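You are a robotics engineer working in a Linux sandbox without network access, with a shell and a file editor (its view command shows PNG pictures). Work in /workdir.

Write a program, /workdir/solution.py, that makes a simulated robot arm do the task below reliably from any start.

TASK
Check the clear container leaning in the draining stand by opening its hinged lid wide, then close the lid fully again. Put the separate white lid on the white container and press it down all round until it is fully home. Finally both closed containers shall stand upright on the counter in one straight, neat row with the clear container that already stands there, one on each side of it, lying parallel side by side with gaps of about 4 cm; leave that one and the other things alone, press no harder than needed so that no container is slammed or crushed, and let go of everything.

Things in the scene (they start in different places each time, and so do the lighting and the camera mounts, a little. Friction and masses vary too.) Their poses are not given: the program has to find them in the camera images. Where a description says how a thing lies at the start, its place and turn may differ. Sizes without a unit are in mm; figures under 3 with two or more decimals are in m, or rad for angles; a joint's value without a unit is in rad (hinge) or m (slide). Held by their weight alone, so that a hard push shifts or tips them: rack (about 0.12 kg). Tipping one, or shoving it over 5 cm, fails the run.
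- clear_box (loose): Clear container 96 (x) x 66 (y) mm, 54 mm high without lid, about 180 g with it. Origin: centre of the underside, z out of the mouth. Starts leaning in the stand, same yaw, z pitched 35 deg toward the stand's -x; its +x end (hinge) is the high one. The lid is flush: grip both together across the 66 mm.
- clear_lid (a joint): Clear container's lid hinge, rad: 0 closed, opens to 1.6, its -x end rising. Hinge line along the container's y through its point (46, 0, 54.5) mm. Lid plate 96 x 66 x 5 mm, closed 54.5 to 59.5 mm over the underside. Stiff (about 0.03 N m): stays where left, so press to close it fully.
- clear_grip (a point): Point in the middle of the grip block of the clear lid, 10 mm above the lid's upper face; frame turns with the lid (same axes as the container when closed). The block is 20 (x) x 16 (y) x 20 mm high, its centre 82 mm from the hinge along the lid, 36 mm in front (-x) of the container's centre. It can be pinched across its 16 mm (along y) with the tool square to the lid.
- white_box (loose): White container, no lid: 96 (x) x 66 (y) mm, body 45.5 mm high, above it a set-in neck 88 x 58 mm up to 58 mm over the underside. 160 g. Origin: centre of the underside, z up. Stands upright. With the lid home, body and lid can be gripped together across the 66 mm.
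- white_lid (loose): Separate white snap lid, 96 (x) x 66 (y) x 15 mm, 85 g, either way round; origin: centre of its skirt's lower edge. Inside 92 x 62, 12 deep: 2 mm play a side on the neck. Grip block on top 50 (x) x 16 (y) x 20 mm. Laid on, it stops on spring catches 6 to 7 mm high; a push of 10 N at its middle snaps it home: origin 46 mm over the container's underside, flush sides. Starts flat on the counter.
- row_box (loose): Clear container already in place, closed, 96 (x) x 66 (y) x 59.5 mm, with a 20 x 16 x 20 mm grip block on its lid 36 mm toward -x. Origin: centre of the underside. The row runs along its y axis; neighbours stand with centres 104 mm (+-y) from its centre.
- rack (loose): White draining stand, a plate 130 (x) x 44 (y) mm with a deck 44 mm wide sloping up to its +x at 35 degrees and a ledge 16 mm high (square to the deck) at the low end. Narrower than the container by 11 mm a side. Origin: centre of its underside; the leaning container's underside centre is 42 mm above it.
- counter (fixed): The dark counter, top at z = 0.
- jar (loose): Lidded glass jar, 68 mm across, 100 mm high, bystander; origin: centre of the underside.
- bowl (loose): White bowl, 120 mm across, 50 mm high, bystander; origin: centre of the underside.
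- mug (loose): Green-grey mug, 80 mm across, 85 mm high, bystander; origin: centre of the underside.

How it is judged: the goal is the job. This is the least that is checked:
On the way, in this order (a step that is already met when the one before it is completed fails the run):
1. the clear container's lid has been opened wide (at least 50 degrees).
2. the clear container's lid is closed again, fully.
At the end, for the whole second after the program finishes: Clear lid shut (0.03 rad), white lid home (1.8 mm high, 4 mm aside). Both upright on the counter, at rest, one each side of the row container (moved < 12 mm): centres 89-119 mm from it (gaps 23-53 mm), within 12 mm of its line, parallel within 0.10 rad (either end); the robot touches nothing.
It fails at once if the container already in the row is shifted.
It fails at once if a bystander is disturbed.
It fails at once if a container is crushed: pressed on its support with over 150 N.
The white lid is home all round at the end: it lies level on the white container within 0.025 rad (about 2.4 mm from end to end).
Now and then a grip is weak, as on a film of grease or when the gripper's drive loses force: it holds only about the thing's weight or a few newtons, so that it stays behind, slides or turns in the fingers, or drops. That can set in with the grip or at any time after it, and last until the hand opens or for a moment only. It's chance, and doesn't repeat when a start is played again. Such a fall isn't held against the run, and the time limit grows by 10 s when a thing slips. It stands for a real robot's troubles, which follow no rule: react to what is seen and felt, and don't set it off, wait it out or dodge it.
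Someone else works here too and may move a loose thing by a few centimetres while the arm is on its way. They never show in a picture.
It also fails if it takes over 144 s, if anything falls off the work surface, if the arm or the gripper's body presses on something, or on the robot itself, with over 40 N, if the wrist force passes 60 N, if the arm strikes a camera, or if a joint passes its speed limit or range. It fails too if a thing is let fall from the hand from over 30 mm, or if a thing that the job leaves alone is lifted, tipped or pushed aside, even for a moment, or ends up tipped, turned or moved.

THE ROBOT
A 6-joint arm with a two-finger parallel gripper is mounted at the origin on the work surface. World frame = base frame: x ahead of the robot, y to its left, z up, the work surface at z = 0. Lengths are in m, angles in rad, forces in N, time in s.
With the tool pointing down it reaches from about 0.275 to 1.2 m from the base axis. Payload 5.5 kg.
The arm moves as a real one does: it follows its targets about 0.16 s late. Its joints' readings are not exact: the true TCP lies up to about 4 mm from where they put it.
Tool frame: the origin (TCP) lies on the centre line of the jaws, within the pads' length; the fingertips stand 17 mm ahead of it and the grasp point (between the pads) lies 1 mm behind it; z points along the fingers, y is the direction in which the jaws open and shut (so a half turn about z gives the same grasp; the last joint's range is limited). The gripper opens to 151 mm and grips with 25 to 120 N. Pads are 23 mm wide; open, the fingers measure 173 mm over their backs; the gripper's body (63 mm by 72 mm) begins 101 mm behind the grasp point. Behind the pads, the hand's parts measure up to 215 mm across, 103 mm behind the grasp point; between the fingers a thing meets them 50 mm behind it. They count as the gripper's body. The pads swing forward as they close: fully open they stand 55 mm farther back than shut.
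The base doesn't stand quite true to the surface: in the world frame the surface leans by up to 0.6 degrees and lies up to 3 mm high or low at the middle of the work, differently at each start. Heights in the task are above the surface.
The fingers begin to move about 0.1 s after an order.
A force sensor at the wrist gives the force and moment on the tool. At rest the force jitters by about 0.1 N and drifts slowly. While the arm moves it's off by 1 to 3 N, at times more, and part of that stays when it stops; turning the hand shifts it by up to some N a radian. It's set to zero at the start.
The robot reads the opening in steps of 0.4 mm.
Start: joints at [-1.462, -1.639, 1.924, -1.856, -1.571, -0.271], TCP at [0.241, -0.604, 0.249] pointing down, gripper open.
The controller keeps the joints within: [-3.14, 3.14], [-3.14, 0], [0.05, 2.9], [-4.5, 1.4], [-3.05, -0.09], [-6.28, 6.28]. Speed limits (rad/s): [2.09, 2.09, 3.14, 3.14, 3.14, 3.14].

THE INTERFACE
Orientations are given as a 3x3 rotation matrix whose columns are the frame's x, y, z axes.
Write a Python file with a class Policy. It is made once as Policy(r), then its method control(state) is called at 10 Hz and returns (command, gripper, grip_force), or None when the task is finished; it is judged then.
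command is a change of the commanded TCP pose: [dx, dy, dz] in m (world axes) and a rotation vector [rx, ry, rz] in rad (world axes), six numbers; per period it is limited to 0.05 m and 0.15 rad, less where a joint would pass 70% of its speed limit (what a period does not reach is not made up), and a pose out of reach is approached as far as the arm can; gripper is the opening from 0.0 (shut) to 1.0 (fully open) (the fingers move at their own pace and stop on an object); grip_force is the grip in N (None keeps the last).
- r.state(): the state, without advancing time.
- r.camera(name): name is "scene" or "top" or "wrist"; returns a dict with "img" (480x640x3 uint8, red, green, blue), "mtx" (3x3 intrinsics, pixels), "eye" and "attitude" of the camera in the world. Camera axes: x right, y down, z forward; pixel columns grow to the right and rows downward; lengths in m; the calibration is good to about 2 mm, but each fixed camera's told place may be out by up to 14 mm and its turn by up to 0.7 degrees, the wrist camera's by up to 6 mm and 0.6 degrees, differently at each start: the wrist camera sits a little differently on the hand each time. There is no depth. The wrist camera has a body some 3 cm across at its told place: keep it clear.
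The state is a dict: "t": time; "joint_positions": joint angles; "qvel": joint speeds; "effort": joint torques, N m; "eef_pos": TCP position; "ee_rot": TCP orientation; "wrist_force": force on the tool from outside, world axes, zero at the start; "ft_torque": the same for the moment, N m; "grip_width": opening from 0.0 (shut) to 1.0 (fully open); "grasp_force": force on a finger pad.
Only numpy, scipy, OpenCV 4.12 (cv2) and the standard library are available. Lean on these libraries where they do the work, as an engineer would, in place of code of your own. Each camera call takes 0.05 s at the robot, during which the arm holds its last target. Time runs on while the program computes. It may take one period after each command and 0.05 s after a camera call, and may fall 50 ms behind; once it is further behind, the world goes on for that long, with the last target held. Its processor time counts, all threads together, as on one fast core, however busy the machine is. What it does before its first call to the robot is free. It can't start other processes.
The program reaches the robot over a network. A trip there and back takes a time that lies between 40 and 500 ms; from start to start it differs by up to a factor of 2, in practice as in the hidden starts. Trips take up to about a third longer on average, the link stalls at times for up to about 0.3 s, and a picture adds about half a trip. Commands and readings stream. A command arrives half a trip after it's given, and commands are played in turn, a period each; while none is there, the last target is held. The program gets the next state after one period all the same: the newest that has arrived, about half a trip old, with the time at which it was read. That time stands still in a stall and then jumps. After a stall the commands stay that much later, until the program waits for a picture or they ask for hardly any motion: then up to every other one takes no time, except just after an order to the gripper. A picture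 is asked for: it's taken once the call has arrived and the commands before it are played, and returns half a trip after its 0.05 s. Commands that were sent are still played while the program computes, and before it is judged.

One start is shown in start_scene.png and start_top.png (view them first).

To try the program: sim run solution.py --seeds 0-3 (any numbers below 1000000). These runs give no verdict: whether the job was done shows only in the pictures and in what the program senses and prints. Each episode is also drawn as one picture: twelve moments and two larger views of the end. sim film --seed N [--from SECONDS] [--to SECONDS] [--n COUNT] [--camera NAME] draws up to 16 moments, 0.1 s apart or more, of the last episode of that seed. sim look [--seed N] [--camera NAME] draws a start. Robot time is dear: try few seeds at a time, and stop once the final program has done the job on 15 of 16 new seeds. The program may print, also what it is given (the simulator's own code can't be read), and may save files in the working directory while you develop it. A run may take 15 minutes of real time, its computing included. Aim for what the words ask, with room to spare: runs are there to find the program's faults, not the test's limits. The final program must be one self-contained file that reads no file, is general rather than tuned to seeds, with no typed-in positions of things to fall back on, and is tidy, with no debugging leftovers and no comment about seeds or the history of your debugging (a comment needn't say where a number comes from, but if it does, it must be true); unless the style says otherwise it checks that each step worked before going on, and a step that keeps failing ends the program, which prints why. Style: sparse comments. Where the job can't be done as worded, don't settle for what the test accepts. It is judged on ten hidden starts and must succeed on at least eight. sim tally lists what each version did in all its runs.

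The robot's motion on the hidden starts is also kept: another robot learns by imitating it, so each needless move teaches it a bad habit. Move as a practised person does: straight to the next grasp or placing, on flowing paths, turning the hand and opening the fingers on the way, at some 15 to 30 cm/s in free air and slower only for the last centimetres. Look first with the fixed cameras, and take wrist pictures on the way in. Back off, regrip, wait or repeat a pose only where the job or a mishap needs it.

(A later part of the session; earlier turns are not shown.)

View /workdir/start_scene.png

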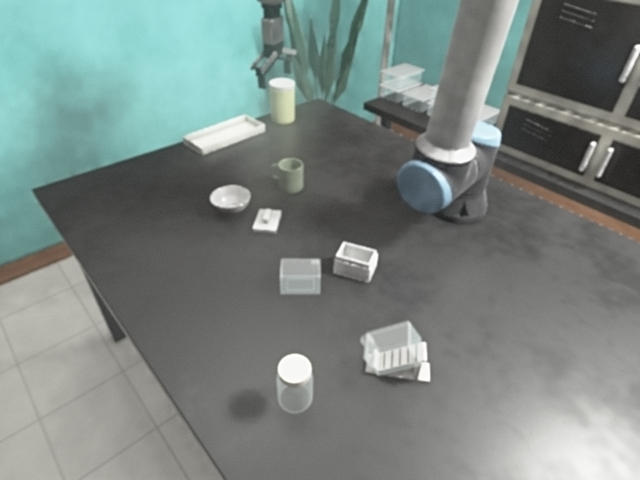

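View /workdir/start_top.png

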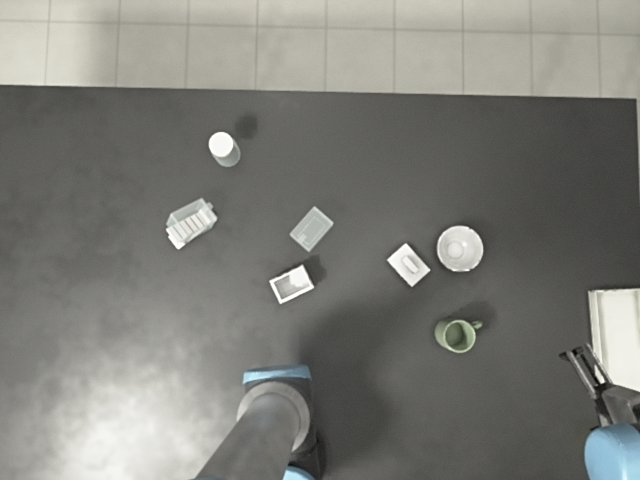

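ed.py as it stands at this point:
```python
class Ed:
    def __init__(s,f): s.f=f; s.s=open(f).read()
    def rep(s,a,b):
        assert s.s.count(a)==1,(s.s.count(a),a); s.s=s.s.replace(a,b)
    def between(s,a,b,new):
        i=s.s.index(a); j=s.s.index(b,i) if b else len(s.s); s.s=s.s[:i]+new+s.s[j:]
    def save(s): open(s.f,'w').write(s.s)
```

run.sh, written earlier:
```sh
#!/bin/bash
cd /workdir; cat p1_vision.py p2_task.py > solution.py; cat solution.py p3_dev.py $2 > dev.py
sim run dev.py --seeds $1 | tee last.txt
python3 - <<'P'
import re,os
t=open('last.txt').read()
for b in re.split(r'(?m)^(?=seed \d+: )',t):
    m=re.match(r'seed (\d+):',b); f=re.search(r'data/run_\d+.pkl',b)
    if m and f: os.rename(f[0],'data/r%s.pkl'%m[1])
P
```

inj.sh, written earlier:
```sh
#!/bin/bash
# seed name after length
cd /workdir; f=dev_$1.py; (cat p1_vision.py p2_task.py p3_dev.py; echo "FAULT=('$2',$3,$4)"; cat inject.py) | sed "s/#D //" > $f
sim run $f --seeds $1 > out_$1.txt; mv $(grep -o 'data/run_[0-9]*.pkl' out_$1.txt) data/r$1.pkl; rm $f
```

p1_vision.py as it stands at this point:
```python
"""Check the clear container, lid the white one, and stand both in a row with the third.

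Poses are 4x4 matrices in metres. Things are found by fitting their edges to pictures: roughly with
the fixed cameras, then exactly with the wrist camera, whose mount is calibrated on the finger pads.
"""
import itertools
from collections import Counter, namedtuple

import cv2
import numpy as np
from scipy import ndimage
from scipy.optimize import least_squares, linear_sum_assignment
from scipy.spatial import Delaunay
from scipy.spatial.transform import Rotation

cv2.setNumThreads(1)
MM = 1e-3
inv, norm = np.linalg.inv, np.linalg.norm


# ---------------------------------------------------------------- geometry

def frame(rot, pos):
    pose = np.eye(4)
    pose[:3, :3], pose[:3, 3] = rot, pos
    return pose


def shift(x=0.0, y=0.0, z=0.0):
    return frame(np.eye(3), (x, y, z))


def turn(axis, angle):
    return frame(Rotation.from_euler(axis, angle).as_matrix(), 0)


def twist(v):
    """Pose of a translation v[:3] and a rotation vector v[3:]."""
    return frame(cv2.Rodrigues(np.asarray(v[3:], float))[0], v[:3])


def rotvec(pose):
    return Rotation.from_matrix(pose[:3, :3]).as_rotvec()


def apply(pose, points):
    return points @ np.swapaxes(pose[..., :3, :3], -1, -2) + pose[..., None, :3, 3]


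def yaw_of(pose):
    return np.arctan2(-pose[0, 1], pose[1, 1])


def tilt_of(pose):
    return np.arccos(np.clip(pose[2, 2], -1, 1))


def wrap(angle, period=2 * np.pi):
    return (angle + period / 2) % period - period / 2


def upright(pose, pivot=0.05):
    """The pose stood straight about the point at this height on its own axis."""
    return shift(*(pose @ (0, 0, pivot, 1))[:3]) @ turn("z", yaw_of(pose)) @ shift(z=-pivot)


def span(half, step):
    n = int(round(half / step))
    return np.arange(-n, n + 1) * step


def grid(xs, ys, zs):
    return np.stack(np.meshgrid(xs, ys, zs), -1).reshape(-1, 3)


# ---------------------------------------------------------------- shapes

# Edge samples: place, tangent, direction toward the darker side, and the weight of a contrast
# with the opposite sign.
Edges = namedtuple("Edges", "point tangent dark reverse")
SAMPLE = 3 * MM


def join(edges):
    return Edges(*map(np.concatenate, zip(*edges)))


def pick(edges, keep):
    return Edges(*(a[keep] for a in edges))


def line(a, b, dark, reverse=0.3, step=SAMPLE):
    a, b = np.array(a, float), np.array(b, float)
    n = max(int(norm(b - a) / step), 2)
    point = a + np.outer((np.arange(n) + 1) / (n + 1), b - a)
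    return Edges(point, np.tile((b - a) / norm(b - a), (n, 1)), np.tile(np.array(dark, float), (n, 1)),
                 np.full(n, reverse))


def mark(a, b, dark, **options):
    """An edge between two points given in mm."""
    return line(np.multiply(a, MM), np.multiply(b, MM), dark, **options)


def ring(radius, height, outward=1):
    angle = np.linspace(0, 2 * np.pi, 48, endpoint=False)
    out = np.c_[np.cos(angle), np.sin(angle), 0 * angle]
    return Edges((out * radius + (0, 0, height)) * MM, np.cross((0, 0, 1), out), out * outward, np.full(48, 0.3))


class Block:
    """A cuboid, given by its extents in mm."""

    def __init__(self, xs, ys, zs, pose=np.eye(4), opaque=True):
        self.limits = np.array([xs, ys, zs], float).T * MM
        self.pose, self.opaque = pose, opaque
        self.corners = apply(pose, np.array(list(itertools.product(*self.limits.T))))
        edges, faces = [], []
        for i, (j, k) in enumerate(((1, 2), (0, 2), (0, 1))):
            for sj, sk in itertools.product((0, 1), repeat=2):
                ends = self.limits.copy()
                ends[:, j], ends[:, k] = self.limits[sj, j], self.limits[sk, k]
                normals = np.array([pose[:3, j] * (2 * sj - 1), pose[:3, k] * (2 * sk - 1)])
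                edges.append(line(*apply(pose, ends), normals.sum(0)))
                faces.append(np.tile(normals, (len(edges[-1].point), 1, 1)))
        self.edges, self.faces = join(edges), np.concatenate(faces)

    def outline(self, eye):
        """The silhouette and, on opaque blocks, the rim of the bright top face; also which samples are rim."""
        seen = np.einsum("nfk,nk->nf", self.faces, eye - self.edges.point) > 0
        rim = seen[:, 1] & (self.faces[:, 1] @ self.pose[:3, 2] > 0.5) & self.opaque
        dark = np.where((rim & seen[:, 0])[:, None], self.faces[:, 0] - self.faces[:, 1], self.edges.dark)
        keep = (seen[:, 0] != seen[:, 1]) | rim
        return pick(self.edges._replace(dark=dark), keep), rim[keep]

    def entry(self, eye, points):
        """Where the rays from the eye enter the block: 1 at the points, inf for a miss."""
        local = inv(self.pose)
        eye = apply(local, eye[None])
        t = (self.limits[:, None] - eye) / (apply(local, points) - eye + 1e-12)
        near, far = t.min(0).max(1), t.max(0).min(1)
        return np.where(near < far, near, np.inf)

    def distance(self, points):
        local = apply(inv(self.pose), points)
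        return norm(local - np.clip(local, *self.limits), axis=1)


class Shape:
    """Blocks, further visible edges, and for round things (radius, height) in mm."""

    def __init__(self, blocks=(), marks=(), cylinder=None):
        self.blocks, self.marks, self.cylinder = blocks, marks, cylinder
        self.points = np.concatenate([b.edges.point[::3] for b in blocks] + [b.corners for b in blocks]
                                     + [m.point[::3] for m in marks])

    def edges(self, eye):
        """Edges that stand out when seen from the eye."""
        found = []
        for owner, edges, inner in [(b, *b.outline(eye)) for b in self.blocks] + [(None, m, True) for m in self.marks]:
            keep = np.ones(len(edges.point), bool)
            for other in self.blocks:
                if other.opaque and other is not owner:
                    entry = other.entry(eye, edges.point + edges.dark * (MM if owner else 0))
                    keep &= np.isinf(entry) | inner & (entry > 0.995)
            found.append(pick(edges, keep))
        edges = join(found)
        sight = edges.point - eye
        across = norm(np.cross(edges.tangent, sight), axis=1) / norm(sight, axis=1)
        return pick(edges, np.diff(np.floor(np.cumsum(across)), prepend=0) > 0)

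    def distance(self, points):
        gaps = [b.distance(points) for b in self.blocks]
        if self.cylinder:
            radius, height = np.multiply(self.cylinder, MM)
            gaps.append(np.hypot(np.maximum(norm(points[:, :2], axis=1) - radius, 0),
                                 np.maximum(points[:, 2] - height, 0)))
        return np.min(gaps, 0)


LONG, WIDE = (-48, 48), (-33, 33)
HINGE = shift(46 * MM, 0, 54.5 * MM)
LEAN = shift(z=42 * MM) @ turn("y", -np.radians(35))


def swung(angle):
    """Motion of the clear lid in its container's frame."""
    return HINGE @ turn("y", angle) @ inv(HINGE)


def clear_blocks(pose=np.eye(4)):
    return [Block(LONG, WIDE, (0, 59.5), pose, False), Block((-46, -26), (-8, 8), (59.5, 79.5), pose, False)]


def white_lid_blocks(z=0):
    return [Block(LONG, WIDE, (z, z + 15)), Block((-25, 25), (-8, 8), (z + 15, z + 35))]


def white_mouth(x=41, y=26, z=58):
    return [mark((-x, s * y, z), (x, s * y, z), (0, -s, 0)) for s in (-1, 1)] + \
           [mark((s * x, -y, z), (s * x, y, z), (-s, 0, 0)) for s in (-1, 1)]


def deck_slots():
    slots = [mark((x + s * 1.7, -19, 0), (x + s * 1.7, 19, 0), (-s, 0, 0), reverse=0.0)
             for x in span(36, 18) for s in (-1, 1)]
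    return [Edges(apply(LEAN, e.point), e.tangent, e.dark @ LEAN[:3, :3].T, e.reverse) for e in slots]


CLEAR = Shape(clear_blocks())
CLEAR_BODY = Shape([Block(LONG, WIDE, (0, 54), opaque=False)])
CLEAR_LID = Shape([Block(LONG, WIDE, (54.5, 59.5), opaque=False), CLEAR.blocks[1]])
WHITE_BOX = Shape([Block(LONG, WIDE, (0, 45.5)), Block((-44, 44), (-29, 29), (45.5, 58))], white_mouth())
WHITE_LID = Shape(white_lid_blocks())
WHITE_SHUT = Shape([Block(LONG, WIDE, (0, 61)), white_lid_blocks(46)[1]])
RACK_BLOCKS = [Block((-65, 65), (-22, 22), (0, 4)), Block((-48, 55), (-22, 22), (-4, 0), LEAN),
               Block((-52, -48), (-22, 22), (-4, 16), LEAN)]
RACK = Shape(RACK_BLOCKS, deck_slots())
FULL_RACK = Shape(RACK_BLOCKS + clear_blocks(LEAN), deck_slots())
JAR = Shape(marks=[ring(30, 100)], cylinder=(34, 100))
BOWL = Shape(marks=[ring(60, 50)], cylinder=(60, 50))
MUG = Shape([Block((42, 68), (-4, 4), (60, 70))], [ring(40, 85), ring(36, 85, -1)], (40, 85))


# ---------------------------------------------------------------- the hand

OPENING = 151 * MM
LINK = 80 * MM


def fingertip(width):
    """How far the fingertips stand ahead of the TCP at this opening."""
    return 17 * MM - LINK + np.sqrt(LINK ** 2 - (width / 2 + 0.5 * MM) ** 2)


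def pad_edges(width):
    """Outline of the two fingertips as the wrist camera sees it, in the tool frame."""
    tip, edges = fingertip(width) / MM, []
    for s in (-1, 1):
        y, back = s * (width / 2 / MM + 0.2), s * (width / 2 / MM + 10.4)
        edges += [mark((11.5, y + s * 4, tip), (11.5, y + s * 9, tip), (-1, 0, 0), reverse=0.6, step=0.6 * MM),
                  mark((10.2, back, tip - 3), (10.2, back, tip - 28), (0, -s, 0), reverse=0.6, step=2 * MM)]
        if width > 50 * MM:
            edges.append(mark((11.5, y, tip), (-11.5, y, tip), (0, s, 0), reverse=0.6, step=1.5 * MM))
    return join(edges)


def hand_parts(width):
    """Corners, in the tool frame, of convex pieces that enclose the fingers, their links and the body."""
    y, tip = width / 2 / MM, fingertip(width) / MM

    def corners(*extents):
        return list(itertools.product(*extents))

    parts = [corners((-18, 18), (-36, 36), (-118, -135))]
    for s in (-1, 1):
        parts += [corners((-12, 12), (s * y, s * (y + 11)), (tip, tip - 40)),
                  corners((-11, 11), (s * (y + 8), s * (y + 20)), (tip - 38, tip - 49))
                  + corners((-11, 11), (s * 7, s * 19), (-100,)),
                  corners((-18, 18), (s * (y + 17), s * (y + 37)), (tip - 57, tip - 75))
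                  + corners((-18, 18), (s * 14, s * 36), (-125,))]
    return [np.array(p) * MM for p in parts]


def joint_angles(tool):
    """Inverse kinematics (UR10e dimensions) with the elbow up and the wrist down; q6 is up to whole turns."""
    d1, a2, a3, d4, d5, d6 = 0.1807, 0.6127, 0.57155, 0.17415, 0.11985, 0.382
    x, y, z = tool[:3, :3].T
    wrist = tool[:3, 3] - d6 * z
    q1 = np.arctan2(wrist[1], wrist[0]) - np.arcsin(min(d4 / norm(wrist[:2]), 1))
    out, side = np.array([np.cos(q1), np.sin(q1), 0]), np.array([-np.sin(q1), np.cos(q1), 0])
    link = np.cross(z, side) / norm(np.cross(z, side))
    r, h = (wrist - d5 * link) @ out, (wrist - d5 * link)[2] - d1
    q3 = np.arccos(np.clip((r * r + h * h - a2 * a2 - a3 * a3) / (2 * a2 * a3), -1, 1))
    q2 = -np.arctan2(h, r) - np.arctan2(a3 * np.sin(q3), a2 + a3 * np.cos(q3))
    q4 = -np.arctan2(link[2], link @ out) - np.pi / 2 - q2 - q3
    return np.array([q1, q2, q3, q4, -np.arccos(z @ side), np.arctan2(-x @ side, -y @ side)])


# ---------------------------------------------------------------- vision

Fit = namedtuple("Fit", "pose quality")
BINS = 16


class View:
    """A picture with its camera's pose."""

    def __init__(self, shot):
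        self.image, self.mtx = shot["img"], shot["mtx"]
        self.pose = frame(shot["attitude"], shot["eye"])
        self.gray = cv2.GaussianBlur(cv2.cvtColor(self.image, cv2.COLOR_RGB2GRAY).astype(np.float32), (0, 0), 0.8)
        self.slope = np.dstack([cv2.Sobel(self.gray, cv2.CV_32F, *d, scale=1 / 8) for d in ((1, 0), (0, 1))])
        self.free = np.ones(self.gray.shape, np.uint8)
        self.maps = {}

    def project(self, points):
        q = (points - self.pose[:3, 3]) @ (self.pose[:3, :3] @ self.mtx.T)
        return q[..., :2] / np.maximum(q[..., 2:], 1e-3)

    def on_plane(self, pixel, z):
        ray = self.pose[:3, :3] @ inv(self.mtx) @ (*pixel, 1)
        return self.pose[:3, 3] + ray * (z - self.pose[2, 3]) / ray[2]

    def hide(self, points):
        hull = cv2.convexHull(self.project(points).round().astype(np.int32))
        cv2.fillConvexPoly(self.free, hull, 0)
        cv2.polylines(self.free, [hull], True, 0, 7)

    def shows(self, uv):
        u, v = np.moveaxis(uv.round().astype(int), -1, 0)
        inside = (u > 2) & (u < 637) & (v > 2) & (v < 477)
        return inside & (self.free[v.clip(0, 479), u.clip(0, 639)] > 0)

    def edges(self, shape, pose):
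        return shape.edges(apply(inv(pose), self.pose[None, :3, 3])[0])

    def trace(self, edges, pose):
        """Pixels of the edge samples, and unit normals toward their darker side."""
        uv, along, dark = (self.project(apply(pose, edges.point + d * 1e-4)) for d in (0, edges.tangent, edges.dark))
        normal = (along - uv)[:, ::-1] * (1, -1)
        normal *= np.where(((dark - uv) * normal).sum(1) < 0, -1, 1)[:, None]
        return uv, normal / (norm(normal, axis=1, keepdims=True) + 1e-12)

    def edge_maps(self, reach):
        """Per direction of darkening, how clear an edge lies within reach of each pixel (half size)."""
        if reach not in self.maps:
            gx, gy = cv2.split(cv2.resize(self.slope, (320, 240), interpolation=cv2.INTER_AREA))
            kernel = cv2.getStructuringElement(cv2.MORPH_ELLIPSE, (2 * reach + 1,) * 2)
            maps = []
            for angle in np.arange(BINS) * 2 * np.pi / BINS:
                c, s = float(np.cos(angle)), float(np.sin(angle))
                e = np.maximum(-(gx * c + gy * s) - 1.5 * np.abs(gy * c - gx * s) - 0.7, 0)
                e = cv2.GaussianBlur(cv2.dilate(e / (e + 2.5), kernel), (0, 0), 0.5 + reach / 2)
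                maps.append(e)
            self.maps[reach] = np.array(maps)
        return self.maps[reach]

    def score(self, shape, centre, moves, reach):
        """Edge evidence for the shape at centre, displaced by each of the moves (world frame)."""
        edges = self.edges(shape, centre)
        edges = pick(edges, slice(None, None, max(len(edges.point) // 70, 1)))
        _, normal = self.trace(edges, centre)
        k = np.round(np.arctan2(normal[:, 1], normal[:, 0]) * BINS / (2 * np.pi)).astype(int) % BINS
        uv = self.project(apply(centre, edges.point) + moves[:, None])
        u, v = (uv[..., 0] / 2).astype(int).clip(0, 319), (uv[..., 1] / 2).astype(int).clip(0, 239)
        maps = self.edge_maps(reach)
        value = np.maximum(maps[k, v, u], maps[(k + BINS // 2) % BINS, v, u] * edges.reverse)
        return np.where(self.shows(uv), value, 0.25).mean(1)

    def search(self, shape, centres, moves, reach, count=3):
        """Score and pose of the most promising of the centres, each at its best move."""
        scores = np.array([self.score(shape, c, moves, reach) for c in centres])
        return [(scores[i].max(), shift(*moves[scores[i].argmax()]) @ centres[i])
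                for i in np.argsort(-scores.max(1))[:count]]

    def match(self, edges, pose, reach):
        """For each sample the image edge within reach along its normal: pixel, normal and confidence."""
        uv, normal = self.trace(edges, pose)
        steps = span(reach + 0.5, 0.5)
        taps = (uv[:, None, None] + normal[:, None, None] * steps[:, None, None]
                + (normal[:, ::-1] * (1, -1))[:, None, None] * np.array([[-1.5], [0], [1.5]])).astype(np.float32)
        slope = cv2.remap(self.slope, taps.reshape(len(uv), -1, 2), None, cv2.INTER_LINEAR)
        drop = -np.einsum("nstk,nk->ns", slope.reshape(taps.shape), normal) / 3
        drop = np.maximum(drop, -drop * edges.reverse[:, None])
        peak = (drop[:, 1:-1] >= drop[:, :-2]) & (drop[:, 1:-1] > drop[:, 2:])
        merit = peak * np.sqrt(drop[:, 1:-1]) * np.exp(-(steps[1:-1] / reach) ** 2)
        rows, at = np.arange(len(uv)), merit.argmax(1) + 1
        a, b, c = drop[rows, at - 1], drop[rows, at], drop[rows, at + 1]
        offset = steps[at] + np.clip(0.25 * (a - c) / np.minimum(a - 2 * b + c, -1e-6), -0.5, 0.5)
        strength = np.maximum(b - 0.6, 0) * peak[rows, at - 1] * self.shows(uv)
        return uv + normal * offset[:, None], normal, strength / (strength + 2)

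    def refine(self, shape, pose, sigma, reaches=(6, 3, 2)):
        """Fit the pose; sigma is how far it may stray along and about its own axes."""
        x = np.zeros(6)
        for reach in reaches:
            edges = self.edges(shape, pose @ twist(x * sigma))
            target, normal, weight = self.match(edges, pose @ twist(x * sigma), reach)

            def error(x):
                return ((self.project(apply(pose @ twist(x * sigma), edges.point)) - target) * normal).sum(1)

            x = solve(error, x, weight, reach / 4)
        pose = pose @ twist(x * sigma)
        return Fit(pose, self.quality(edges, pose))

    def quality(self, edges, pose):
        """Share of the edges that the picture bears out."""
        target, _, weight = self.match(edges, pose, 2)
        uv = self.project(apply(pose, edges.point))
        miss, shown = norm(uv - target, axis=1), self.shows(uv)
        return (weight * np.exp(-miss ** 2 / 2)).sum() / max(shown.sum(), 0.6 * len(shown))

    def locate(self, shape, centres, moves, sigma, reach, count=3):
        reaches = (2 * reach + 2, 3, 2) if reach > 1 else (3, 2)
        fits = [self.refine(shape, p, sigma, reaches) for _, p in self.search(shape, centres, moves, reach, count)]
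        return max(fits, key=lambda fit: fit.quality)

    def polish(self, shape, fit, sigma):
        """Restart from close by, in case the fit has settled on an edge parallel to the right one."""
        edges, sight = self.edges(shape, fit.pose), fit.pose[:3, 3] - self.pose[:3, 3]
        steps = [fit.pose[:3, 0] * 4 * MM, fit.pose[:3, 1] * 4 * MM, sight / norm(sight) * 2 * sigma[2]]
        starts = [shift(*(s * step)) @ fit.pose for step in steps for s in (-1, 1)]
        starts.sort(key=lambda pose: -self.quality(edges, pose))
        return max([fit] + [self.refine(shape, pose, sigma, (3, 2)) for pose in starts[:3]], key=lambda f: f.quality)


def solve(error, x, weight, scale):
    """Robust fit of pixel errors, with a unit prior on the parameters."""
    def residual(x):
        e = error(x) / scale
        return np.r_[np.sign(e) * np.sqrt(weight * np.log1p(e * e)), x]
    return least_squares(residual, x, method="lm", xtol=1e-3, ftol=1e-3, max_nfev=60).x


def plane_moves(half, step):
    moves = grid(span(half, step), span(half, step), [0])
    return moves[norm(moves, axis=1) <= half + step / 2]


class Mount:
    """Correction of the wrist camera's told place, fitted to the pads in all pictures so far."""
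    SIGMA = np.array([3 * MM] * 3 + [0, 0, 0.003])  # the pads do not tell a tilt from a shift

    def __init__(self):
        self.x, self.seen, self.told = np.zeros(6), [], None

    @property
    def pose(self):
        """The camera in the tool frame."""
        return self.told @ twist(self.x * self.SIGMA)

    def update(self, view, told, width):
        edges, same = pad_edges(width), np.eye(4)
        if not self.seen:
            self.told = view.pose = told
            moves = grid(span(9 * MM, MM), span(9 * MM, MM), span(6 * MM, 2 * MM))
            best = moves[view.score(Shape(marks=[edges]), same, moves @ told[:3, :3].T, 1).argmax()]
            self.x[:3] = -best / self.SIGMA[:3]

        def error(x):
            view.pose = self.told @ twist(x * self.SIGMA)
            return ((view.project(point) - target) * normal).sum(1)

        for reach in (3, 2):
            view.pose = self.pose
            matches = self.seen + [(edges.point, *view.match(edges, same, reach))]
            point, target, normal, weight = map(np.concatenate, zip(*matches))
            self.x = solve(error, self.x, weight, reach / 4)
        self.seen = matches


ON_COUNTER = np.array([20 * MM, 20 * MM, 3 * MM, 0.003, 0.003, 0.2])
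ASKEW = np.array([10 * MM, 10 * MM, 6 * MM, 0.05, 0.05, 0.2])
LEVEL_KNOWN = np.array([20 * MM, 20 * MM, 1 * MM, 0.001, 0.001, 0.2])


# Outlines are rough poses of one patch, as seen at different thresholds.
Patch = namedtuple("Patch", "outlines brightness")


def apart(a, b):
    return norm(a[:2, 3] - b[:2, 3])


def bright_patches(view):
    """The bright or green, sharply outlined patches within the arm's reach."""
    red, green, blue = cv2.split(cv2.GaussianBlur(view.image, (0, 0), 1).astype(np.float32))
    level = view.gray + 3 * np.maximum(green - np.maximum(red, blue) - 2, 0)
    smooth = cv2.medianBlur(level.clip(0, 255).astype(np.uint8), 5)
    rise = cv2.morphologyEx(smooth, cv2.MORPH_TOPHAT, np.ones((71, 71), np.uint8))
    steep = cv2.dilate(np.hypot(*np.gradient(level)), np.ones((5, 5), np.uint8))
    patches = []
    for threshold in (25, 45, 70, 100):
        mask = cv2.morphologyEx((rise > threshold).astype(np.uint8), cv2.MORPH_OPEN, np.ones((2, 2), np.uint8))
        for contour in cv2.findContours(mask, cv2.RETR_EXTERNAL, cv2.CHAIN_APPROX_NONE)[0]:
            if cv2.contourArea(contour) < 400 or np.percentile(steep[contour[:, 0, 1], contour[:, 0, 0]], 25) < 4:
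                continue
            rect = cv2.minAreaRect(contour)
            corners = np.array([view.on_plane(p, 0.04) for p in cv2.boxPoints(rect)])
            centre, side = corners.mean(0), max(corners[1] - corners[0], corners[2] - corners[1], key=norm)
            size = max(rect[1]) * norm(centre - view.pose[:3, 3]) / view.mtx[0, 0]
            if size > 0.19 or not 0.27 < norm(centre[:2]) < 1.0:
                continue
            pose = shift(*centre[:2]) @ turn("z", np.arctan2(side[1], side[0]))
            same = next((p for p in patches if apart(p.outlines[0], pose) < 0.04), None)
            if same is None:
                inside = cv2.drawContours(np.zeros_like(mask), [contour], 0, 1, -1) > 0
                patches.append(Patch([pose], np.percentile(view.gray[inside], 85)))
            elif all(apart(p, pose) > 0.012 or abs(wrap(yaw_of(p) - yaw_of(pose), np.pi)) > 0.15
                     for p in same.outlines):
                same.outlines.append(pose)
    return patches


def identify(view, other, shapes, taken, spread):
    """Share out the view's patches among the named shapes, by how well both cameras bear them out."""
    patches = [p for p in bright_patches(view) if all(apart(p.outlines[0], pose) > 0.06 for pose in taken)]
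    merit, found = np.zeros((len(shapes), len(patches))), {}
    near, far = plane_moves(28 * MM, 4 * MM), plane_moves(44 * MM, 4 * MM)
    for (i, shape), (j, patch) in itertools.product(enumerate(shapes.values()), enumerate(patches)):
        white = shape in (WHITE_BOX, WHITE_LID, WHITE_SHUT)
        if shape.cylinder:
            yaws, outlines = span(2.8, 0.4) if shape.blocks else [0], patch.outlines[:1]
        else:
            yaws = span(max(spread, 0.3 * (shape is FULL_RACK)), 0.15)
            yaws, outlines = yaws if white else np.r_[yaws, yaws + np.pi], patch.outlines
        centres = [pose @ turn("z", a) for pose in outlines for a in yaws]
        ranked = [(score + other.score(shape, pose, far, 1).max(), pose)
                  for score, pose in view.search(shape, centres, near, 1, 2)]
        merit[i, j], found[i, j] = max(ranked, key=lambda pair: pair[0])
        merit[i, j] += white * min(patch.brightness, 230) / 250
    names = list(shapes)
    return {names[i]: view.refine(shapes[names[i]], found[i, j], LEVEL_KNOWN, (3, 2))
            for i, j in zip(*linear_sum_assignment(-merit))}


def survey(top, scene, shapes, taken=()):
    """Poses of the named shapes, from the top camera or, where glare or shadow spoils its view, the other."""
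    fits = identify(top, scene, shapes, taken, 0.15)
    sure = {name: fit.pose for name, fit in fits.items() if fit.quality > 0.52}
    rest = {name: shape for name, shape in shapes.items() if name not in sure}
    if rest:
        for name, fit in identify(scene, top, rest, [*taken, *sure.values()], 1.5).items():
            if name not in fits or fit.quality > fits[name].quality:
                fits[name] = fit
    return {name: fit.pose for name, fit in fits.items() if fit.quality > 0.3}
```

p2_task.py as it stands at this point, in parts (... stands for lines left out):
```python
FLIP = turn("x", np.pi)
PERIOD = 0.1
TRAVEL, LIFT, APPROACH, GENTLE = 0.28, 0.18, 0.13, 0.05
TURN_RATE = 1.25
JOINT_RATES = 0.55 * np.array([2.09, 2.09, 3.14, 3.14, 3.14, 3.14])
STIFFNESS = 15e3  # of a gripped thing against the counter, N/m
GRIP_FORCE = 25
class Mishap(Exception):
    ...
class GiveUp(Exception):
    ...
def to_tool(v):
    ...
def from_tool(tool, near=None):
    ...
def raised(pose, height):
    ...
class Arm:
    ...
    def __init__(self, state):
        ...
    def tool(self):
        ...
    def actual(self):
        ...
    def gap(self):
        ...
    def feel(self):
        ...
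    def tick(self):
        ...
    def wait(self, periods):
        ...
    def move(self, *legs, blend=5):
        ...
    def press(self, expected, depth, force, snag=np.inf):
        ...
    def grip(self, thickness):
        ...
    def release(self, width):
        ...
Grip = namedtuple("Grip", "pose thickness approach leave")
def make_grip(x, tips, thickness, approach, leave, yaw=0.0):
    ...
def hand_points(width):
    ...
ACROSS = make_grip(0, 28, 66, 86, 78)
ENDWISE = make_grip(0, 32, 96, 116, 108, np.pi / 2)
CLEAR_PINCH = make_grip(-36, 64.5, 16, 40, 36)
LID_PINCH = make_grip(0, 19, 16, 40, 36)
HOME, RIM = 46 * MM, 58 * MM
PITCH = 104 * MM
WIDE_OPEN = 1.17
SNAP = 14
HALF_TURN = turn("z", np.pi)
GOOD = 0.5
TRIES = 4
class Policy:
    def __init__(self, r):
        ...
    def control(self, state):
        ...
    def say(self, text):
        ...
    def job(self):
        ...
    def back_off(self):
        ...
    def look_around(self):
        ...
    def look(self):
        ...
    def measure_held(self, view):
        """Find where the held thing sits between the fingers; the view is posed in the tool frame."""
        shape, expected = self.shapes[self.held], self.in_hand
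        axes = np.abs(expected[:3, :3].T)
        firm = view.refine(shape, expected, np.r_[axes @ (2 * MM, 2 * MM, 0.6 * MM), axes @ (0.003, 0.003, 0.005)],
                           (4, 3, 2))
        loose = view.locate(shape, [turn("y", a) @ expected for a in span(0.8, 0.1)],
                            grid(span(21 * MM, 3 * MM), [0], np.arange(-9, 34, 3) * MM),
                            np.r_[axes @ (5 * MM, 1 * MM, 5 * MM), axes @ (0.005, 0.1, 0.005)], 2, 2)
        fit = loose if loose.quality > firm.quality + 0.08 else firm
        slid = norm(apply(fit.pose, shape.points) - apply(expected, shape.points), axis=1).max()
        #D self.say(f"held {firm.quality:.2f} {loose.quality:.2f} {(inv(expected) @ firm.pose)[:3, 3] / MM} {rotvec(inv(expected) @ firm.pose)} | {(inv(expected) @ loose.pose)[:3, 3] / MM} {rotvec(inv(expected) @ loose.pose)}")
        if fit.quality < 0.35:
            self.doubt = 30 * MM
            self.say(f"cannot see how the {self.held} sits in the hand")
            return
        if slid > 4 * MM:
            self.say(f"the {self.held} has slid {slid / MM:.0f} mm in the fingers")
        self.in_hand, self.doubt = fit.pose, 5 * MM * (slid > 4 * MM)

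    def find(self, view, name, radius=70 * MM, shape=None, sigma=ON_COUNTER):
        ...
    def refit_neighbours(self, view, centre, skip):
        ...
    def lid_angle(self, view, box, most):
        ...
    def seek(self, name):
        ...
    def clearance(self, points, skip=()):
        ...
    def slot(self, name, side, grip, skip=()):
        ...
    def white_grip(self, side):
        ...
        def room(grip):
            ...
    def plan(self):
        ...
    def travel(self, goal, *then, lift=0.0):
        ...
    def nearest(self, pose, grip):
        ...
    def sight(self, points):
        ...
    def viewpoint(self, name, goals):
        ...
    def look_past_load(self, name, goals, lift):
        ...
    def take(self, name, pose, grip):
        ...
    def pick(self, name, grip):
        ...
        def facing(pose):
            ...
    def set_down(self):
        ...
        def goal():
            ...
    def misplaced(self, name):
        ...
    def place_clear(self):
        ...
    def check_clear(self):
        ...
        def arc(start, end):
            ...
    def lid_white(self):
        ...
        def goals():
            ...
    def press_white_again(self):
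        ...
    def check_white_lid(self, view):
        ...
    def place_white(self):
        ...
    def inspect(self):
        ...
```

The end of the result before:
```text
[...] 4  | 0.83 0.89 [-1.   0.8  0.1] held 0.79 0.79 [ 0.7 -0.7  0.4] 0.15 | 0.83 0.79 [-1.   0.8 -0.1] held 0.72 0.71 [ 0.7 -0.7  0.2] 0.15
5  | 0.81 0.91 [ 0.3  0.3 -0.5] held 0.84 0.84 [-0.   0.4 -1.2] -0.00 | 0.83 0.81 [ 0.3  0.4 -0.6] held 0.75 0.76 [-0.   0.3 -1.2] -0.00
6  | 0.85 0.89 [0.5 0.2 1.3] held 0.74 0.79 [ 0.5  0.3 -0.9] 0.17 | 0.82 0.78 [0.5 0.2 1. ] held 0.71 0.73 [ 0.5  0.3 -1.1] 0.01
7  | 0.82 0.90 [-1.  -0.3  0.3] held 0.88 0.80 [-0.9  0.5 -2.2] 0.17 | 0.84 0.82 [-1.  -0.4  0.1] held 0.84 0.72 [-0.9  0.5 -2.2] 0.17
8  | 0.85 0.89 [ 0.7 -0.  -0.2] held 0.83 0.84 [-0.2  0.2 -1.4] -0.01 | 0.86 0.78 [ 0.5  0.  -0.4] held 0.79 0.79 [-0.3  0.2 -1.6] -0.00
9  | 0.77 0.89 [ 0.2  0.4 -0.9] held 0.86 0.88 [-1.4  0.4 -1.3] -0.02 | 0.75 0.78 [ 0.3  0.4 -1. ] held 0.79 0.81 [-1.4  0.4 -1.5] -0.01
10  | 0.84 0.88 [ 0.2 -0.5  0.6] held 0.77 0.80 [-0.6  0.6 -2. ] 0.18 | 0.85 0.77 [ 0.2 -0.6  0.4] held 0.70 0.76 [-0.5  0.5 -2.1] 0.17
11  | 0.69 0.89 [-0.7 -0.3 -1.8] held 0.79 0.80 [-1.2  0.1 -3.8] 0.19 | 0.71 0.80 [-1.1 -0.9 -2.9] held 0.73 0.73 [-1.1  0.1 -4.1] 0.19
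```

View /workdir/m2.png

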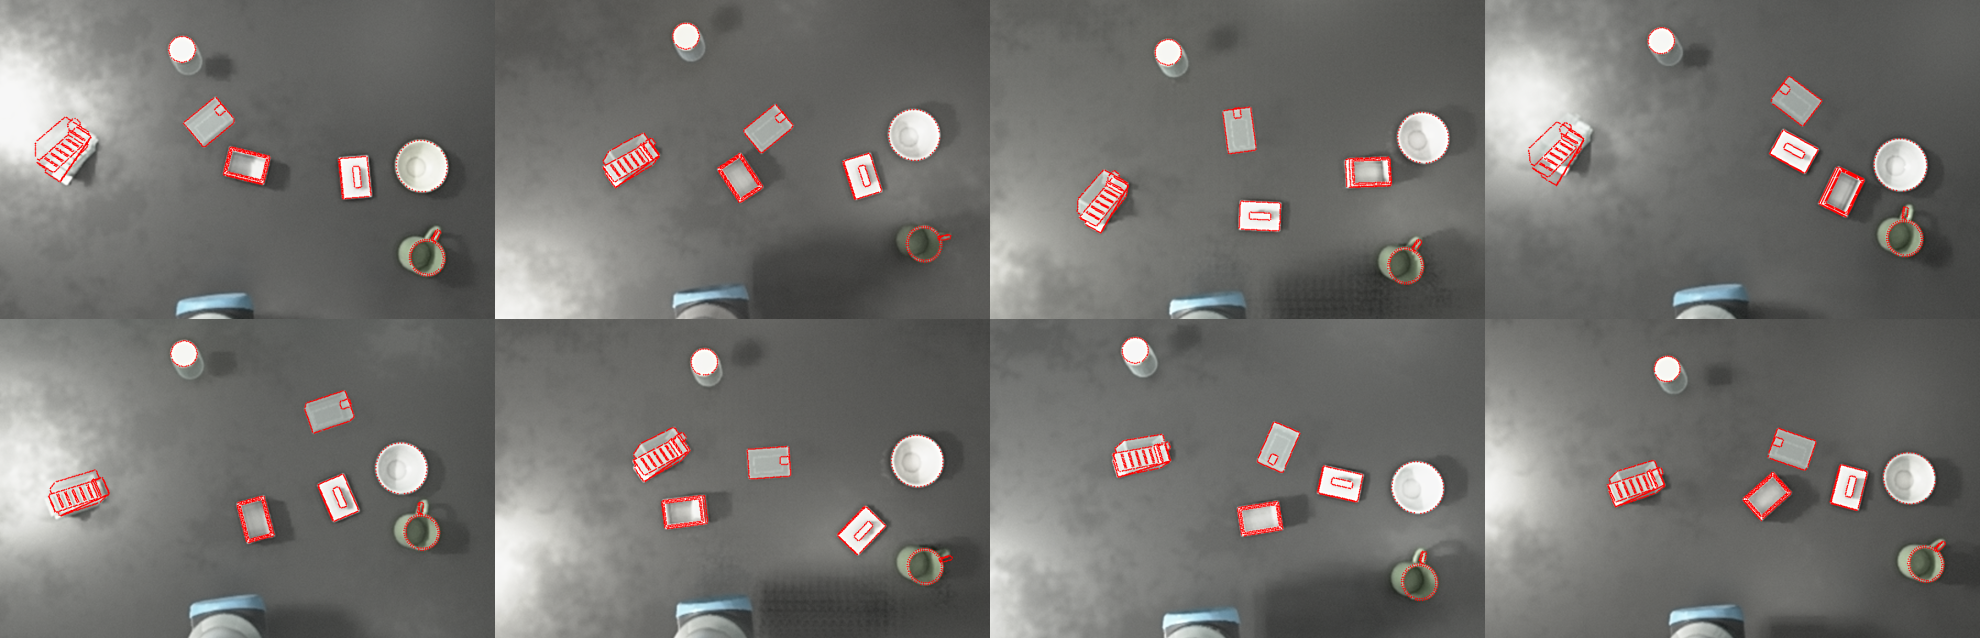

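```bash
cd /workdir; python3 - <<'E'
from ed import Ed
e=Ed('p1_vision.py'); o=open('sol_old.py').read()
e.between("    def outline(","    def entry(",o[o.index("    def outline("):o.index("    def entry(")])
e.between("        for owner, edges, inner in","            found.append(",o[o.index("        for owner, edges in [(b"):o.index("            found.append(")])
e.save()
e=Ed('p2_task.py'); e.rep("firm.quality + 0.08","firm.quality + 0.12"); e.rep("if slid > 4 * MM:","if slid > 5 * MM:"); e.rep("(slid > 4 * MM)","(slid > 5 * MM)"); e.save()
E
./inj.sh 125 clear 2 8 & ./inj.sh 16 white 14 4 & ./inj.sh 13 lid 14 4 & wait; ./run.sh 74 >/dev/null; cut -c1-130 out_125.txt out_16.txt out_13.txt last.txt | grep -v " held"
```

```text
seed 125: ran (56.6 s, 4.24 s of it while the program computed)
  peaks (forces smoothed over 0.04 s; joint_speed as a share of its limit): {'wrist_N': 23.75, 'joint_speed': 0.52}; upsets: ['whi
  printed:
    data/run_1799220044602069.pkl
       1.3 s  plan -1 False 15.4
       6.9 s  rack 0.78 [479.677 396.645  -3.093] yaw 1.950 moved [ 4.751  9.569 -3.798] [-0.01  -0.002 -0.017]
    INJECT 8.95
      10.3 s  place_clear: it slipped out of the fingers
      12.8 s  seek [np.float64(0.35), np.float64(0.53)] [479.85  397.265  36.535] 0.62
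      15.8 s  clear 0.63 [479.094 397.159  36.243] yaw 1.948 moved [-0.756 -0.106 -0.292] [-0.016  0.008 -0.002]
      21.5 s  row 0.82 [ 672.819 -212.323   -4.025] yaw 1.865 moved [ 9.592  5.508 -4.373] [ 0.    -0.001 -0.005]
      21.5 s  room 15.3
      26.1 s  touch -2.4805697466261862
      27.9 s  clear 0.77 [ 772.927 -182.049   -3.805] yaw -1.280 moved [0.533 0.215 1.7  ] [ 0.002 -0.002 -0.003]
      27.9 s  angle 0.0 0.0
      27.9 s    clear in row: 0.1 104.6 -0.003
      34.5 s  shut 0.3288539475050367
      37.1 s  lid 0.96 [ 470.135 -232.456   -1.722] yaw -2.783 moved [ 3.305 -1.95   1.418] [-0.    0.   -0.01]
      40.7 s  white 0.85 [451.406 -16.639  -1.839] yaw -2.909 moved [31.175 13.375  2.699] [-0.001  0.005 -0.002]
      43.8 s  home 10.535318647438604
      43.8 s  lid_white: the white lid did not go home
      45.2 s  white 0.77 [451.5   -14.967  -0.774] yaw -2.908 moved [0.332 1.772 1.066] [-0.004  0.008  0.   ]
      50.0 s  home 2.5574445352270767
      50.0 s  lid_white: the white lid did not go home
      51.5 s  white 0.18 [457.718  53.338   0.756] yaw 0.227 moved [ 6.587 68.576  1.532] [0.    0.    3.135]
      51.5 s  lid_white: the white is not where it was
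      53.3 s  seek [np.float64(0.15)] [465.805  14.62   -4.018] 0.00
      53.3 s  lid_white: cannot find the white
      53.3 s  giving up: lid_white keeps failing
seed 125 drawn, picture: /workdir/pics/film_47_125.png
1 run
seed 16: stopped at 51.33 s: the force at the wrist passed 60 N (51.33 s, 1.7 s of it while the program computed)
  peaks (forces smoothed over 0.04 s; joint_speed as a share of its limit): {'wrist_N': 61.0, 'joint_speed': 0.52}; upsets: ['whit
  printed:
    data/run_1799220044829584.pkl
       2.3 s  plan -1 False 15.4
       7.9 s  rack 0.78 [618.492 319.025  -2.234] yaw 1.998 moved [ 9.8   13.322 -2.724] [-0.005 -0.001  0.003]
      14.1 s  row 0.79 [675.76  -47.417  -1.541] yaw 1.737 moved [ 9.781 13.507 -2.527] [ 0.002 -0.002  0.005]
      14.1 s  room 15.4
      18.2 s  touch -0.21958398913168864
      20.3 s  clear 0.81 [778.745 -29.793  -1.689] yaw -1.406 moved [ 0.303  0.525 -0.927] [ 0.001 -0.003 -0.002]
      20.3 s  angle 0.0 0.0
      20.3 s    clear in row: 0.5 104.4 -0.002
      27.8 s  shut 0.46162396619130186
      30.8 s  lid 0.93 [ 473.877 -114.482    2.159] yaw -0.722 moved [ 1.648 -2.307  3.523] [-0.002  0.004  0.003]
      34.9 s  white 0.74 [ 403.51  -337.997    3.54 ] yaw -0.155 moved [21.036 -4.971  5.626] [-0.004  0.002  0.002]
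      43.9 s  home -0.8043607324389329
      45.4 s    lid check [ 0.423 -0.316 -0.232] [-0.004 -0.003 -0.001]
      45.4 s  white 0.90 [ 403.842 -338.151    3.129] yaw -0.156 moved [ 0.206 -0.384 -0.41 ] [-0.001  0.001 -0.001]
    INJECT 48.5583
      49.7 s  cannot see how the white sits in the hand
      49.7 s  row 0.66 [676.899 -47.671  -0.688] yaw -1.406 moved [ 1.027 -0.166  0.854] [-0.001  0.002  3.141]
      49.7 s  room 15.4
      50.7 s  place_white: it slipped out of the fingers
seed 16 drawn, picture: /workdir/pics/film_48_16.png
1 run
seed 13: ran (65.78 s, 3.09 s of it while the program computed)
  peaks (forces smoothed over 0.04 s; joint_speed as a share of its limit): {'wrist_N': 19.37, 'joint_speed': 0.55}; upsets: ['whi
  printed:
    data/run_1799220044747418.pkl
       1.9 s  plan -1 False 5.3
       7.7 s  rack 0.87 [418.453 422.373   0.057] yaw 2.454 moved [-12.39   -8.882  -0.629] [-0.003 -0.015  0.004]
      14.3 s  row 0.81 [694.857 -57.622  -4.102] yaw -0.175 moved [-10.678  -6.984  -4.849] [ 0.003 -0.002  0.003]
      14.3 s  room 15.4
      18.3 s  touch -0.6176805890336992
      20.4 s  clear 0.81 [ 677.182 -160.476   -3.695] yaw -0.176 moved [ 0.546 -0.305  0.025] [ 0.    -0.    -0.001]
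      20.4 s  angle 0.0 0.0
      20.4 s    clear in row: 0.6 104.2 -0.001
      27.7 s  shut 0.33816518767267045
      30.2 s  lid 0.92 [494.635  -6.835   0.35 ] yaw -0.421 moved [ 1.121 -0.416  4.051] [-0.     0.004 -0.002]
      34.1 s  white 0.82 [ 423.265 -234.358   -0.252] yaw -0.105 moved [-16.571 -27.956   4.49 ] [-0.004 -0.001  0.001]
    INJECT 34.6833
      35.8 s  lid_white: it slipped out of the fingers
      38.3 s  seek [np.float64(0.9), np.float64(0.74)] [ 430.924 -155.299    2.067] 0.00
      40.9 s  lid 0.94 [ 429.999 -154.665    0.576] yaw -0.074 moved [-1.004  0.799 -1.49 ] [-0.     0.001  0.002]
      44.8 s  white 0.79 [ 423.528 -234.583    0.112] yaw -0.106 moved [ 0.284 -0.429  0.365] [-0.003 -0.002 -0.   ]
      52.6 s  home -0.6034808503586481
      53.9 s    lid check [ 0.483 -0.425 -0.405] [-0.006 -0.002 -0.002]
      53.9 s  white 0.91 [ 423.947 -234.84    -0.243] yaw -0.108 moved [ 0.536 -0.446 -0.354] [-0.001 -0.001 -0.002]
      58.3 s  row 0.78 [694.06  -57.78   -4.046] yaw -0.175 moved [-0.675 -0.022  0.057] [ 0.     0.001 -0.001]
      58.3 s    neighbour jar 0.55 [-0.537 -0.349 -0.106]
      58.3 s  room 5.8
      62.0 s  touch 0.5014806615721498
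      64.0 s  row 0.83 [694.479 -57.444  -4.79 ] yaw -0.177 moved [ 0.365  0.357 -0.744] [ 0.004  0.001 -0.001]
      64.0 s  white 0.69 [713.554  44.005  -2.034] yaw -0.177 moved [ 1.283 -0.597  0.511] [ 0.001  0.    -0.002]
      64.0 s    white in row: 0.9 103.4 -0.001
      64.0 s  clear 0.68 [ 677.459 -160.502   -4.661] yaw -0.176 moved [ 0.296 -0.023 -0.966] [ 0.001  0.001 -0.   ]
      64.0 s    clear in row: 1.3 104.2 0.000
      64.0 s  angle 0.0
      64.0 s  done
seed 13 drawn, picture: /workdir/pics/film_49_13.png
1 run
seed 74: ran (4.02 s, 1.11 s of it while the program computed)
  peaks (forces smoothed over 0.04 s; joint_speed as a share of its limit): {'wrist_N': 0.03, 'joint_speed': 0.0}
  printed:
    data/run_1799220095750524.pkl
       1.4 s  plan 1 True 0.0
       1.4 s  giving up: something that must be left alone stands where the row has to go
1 run
```

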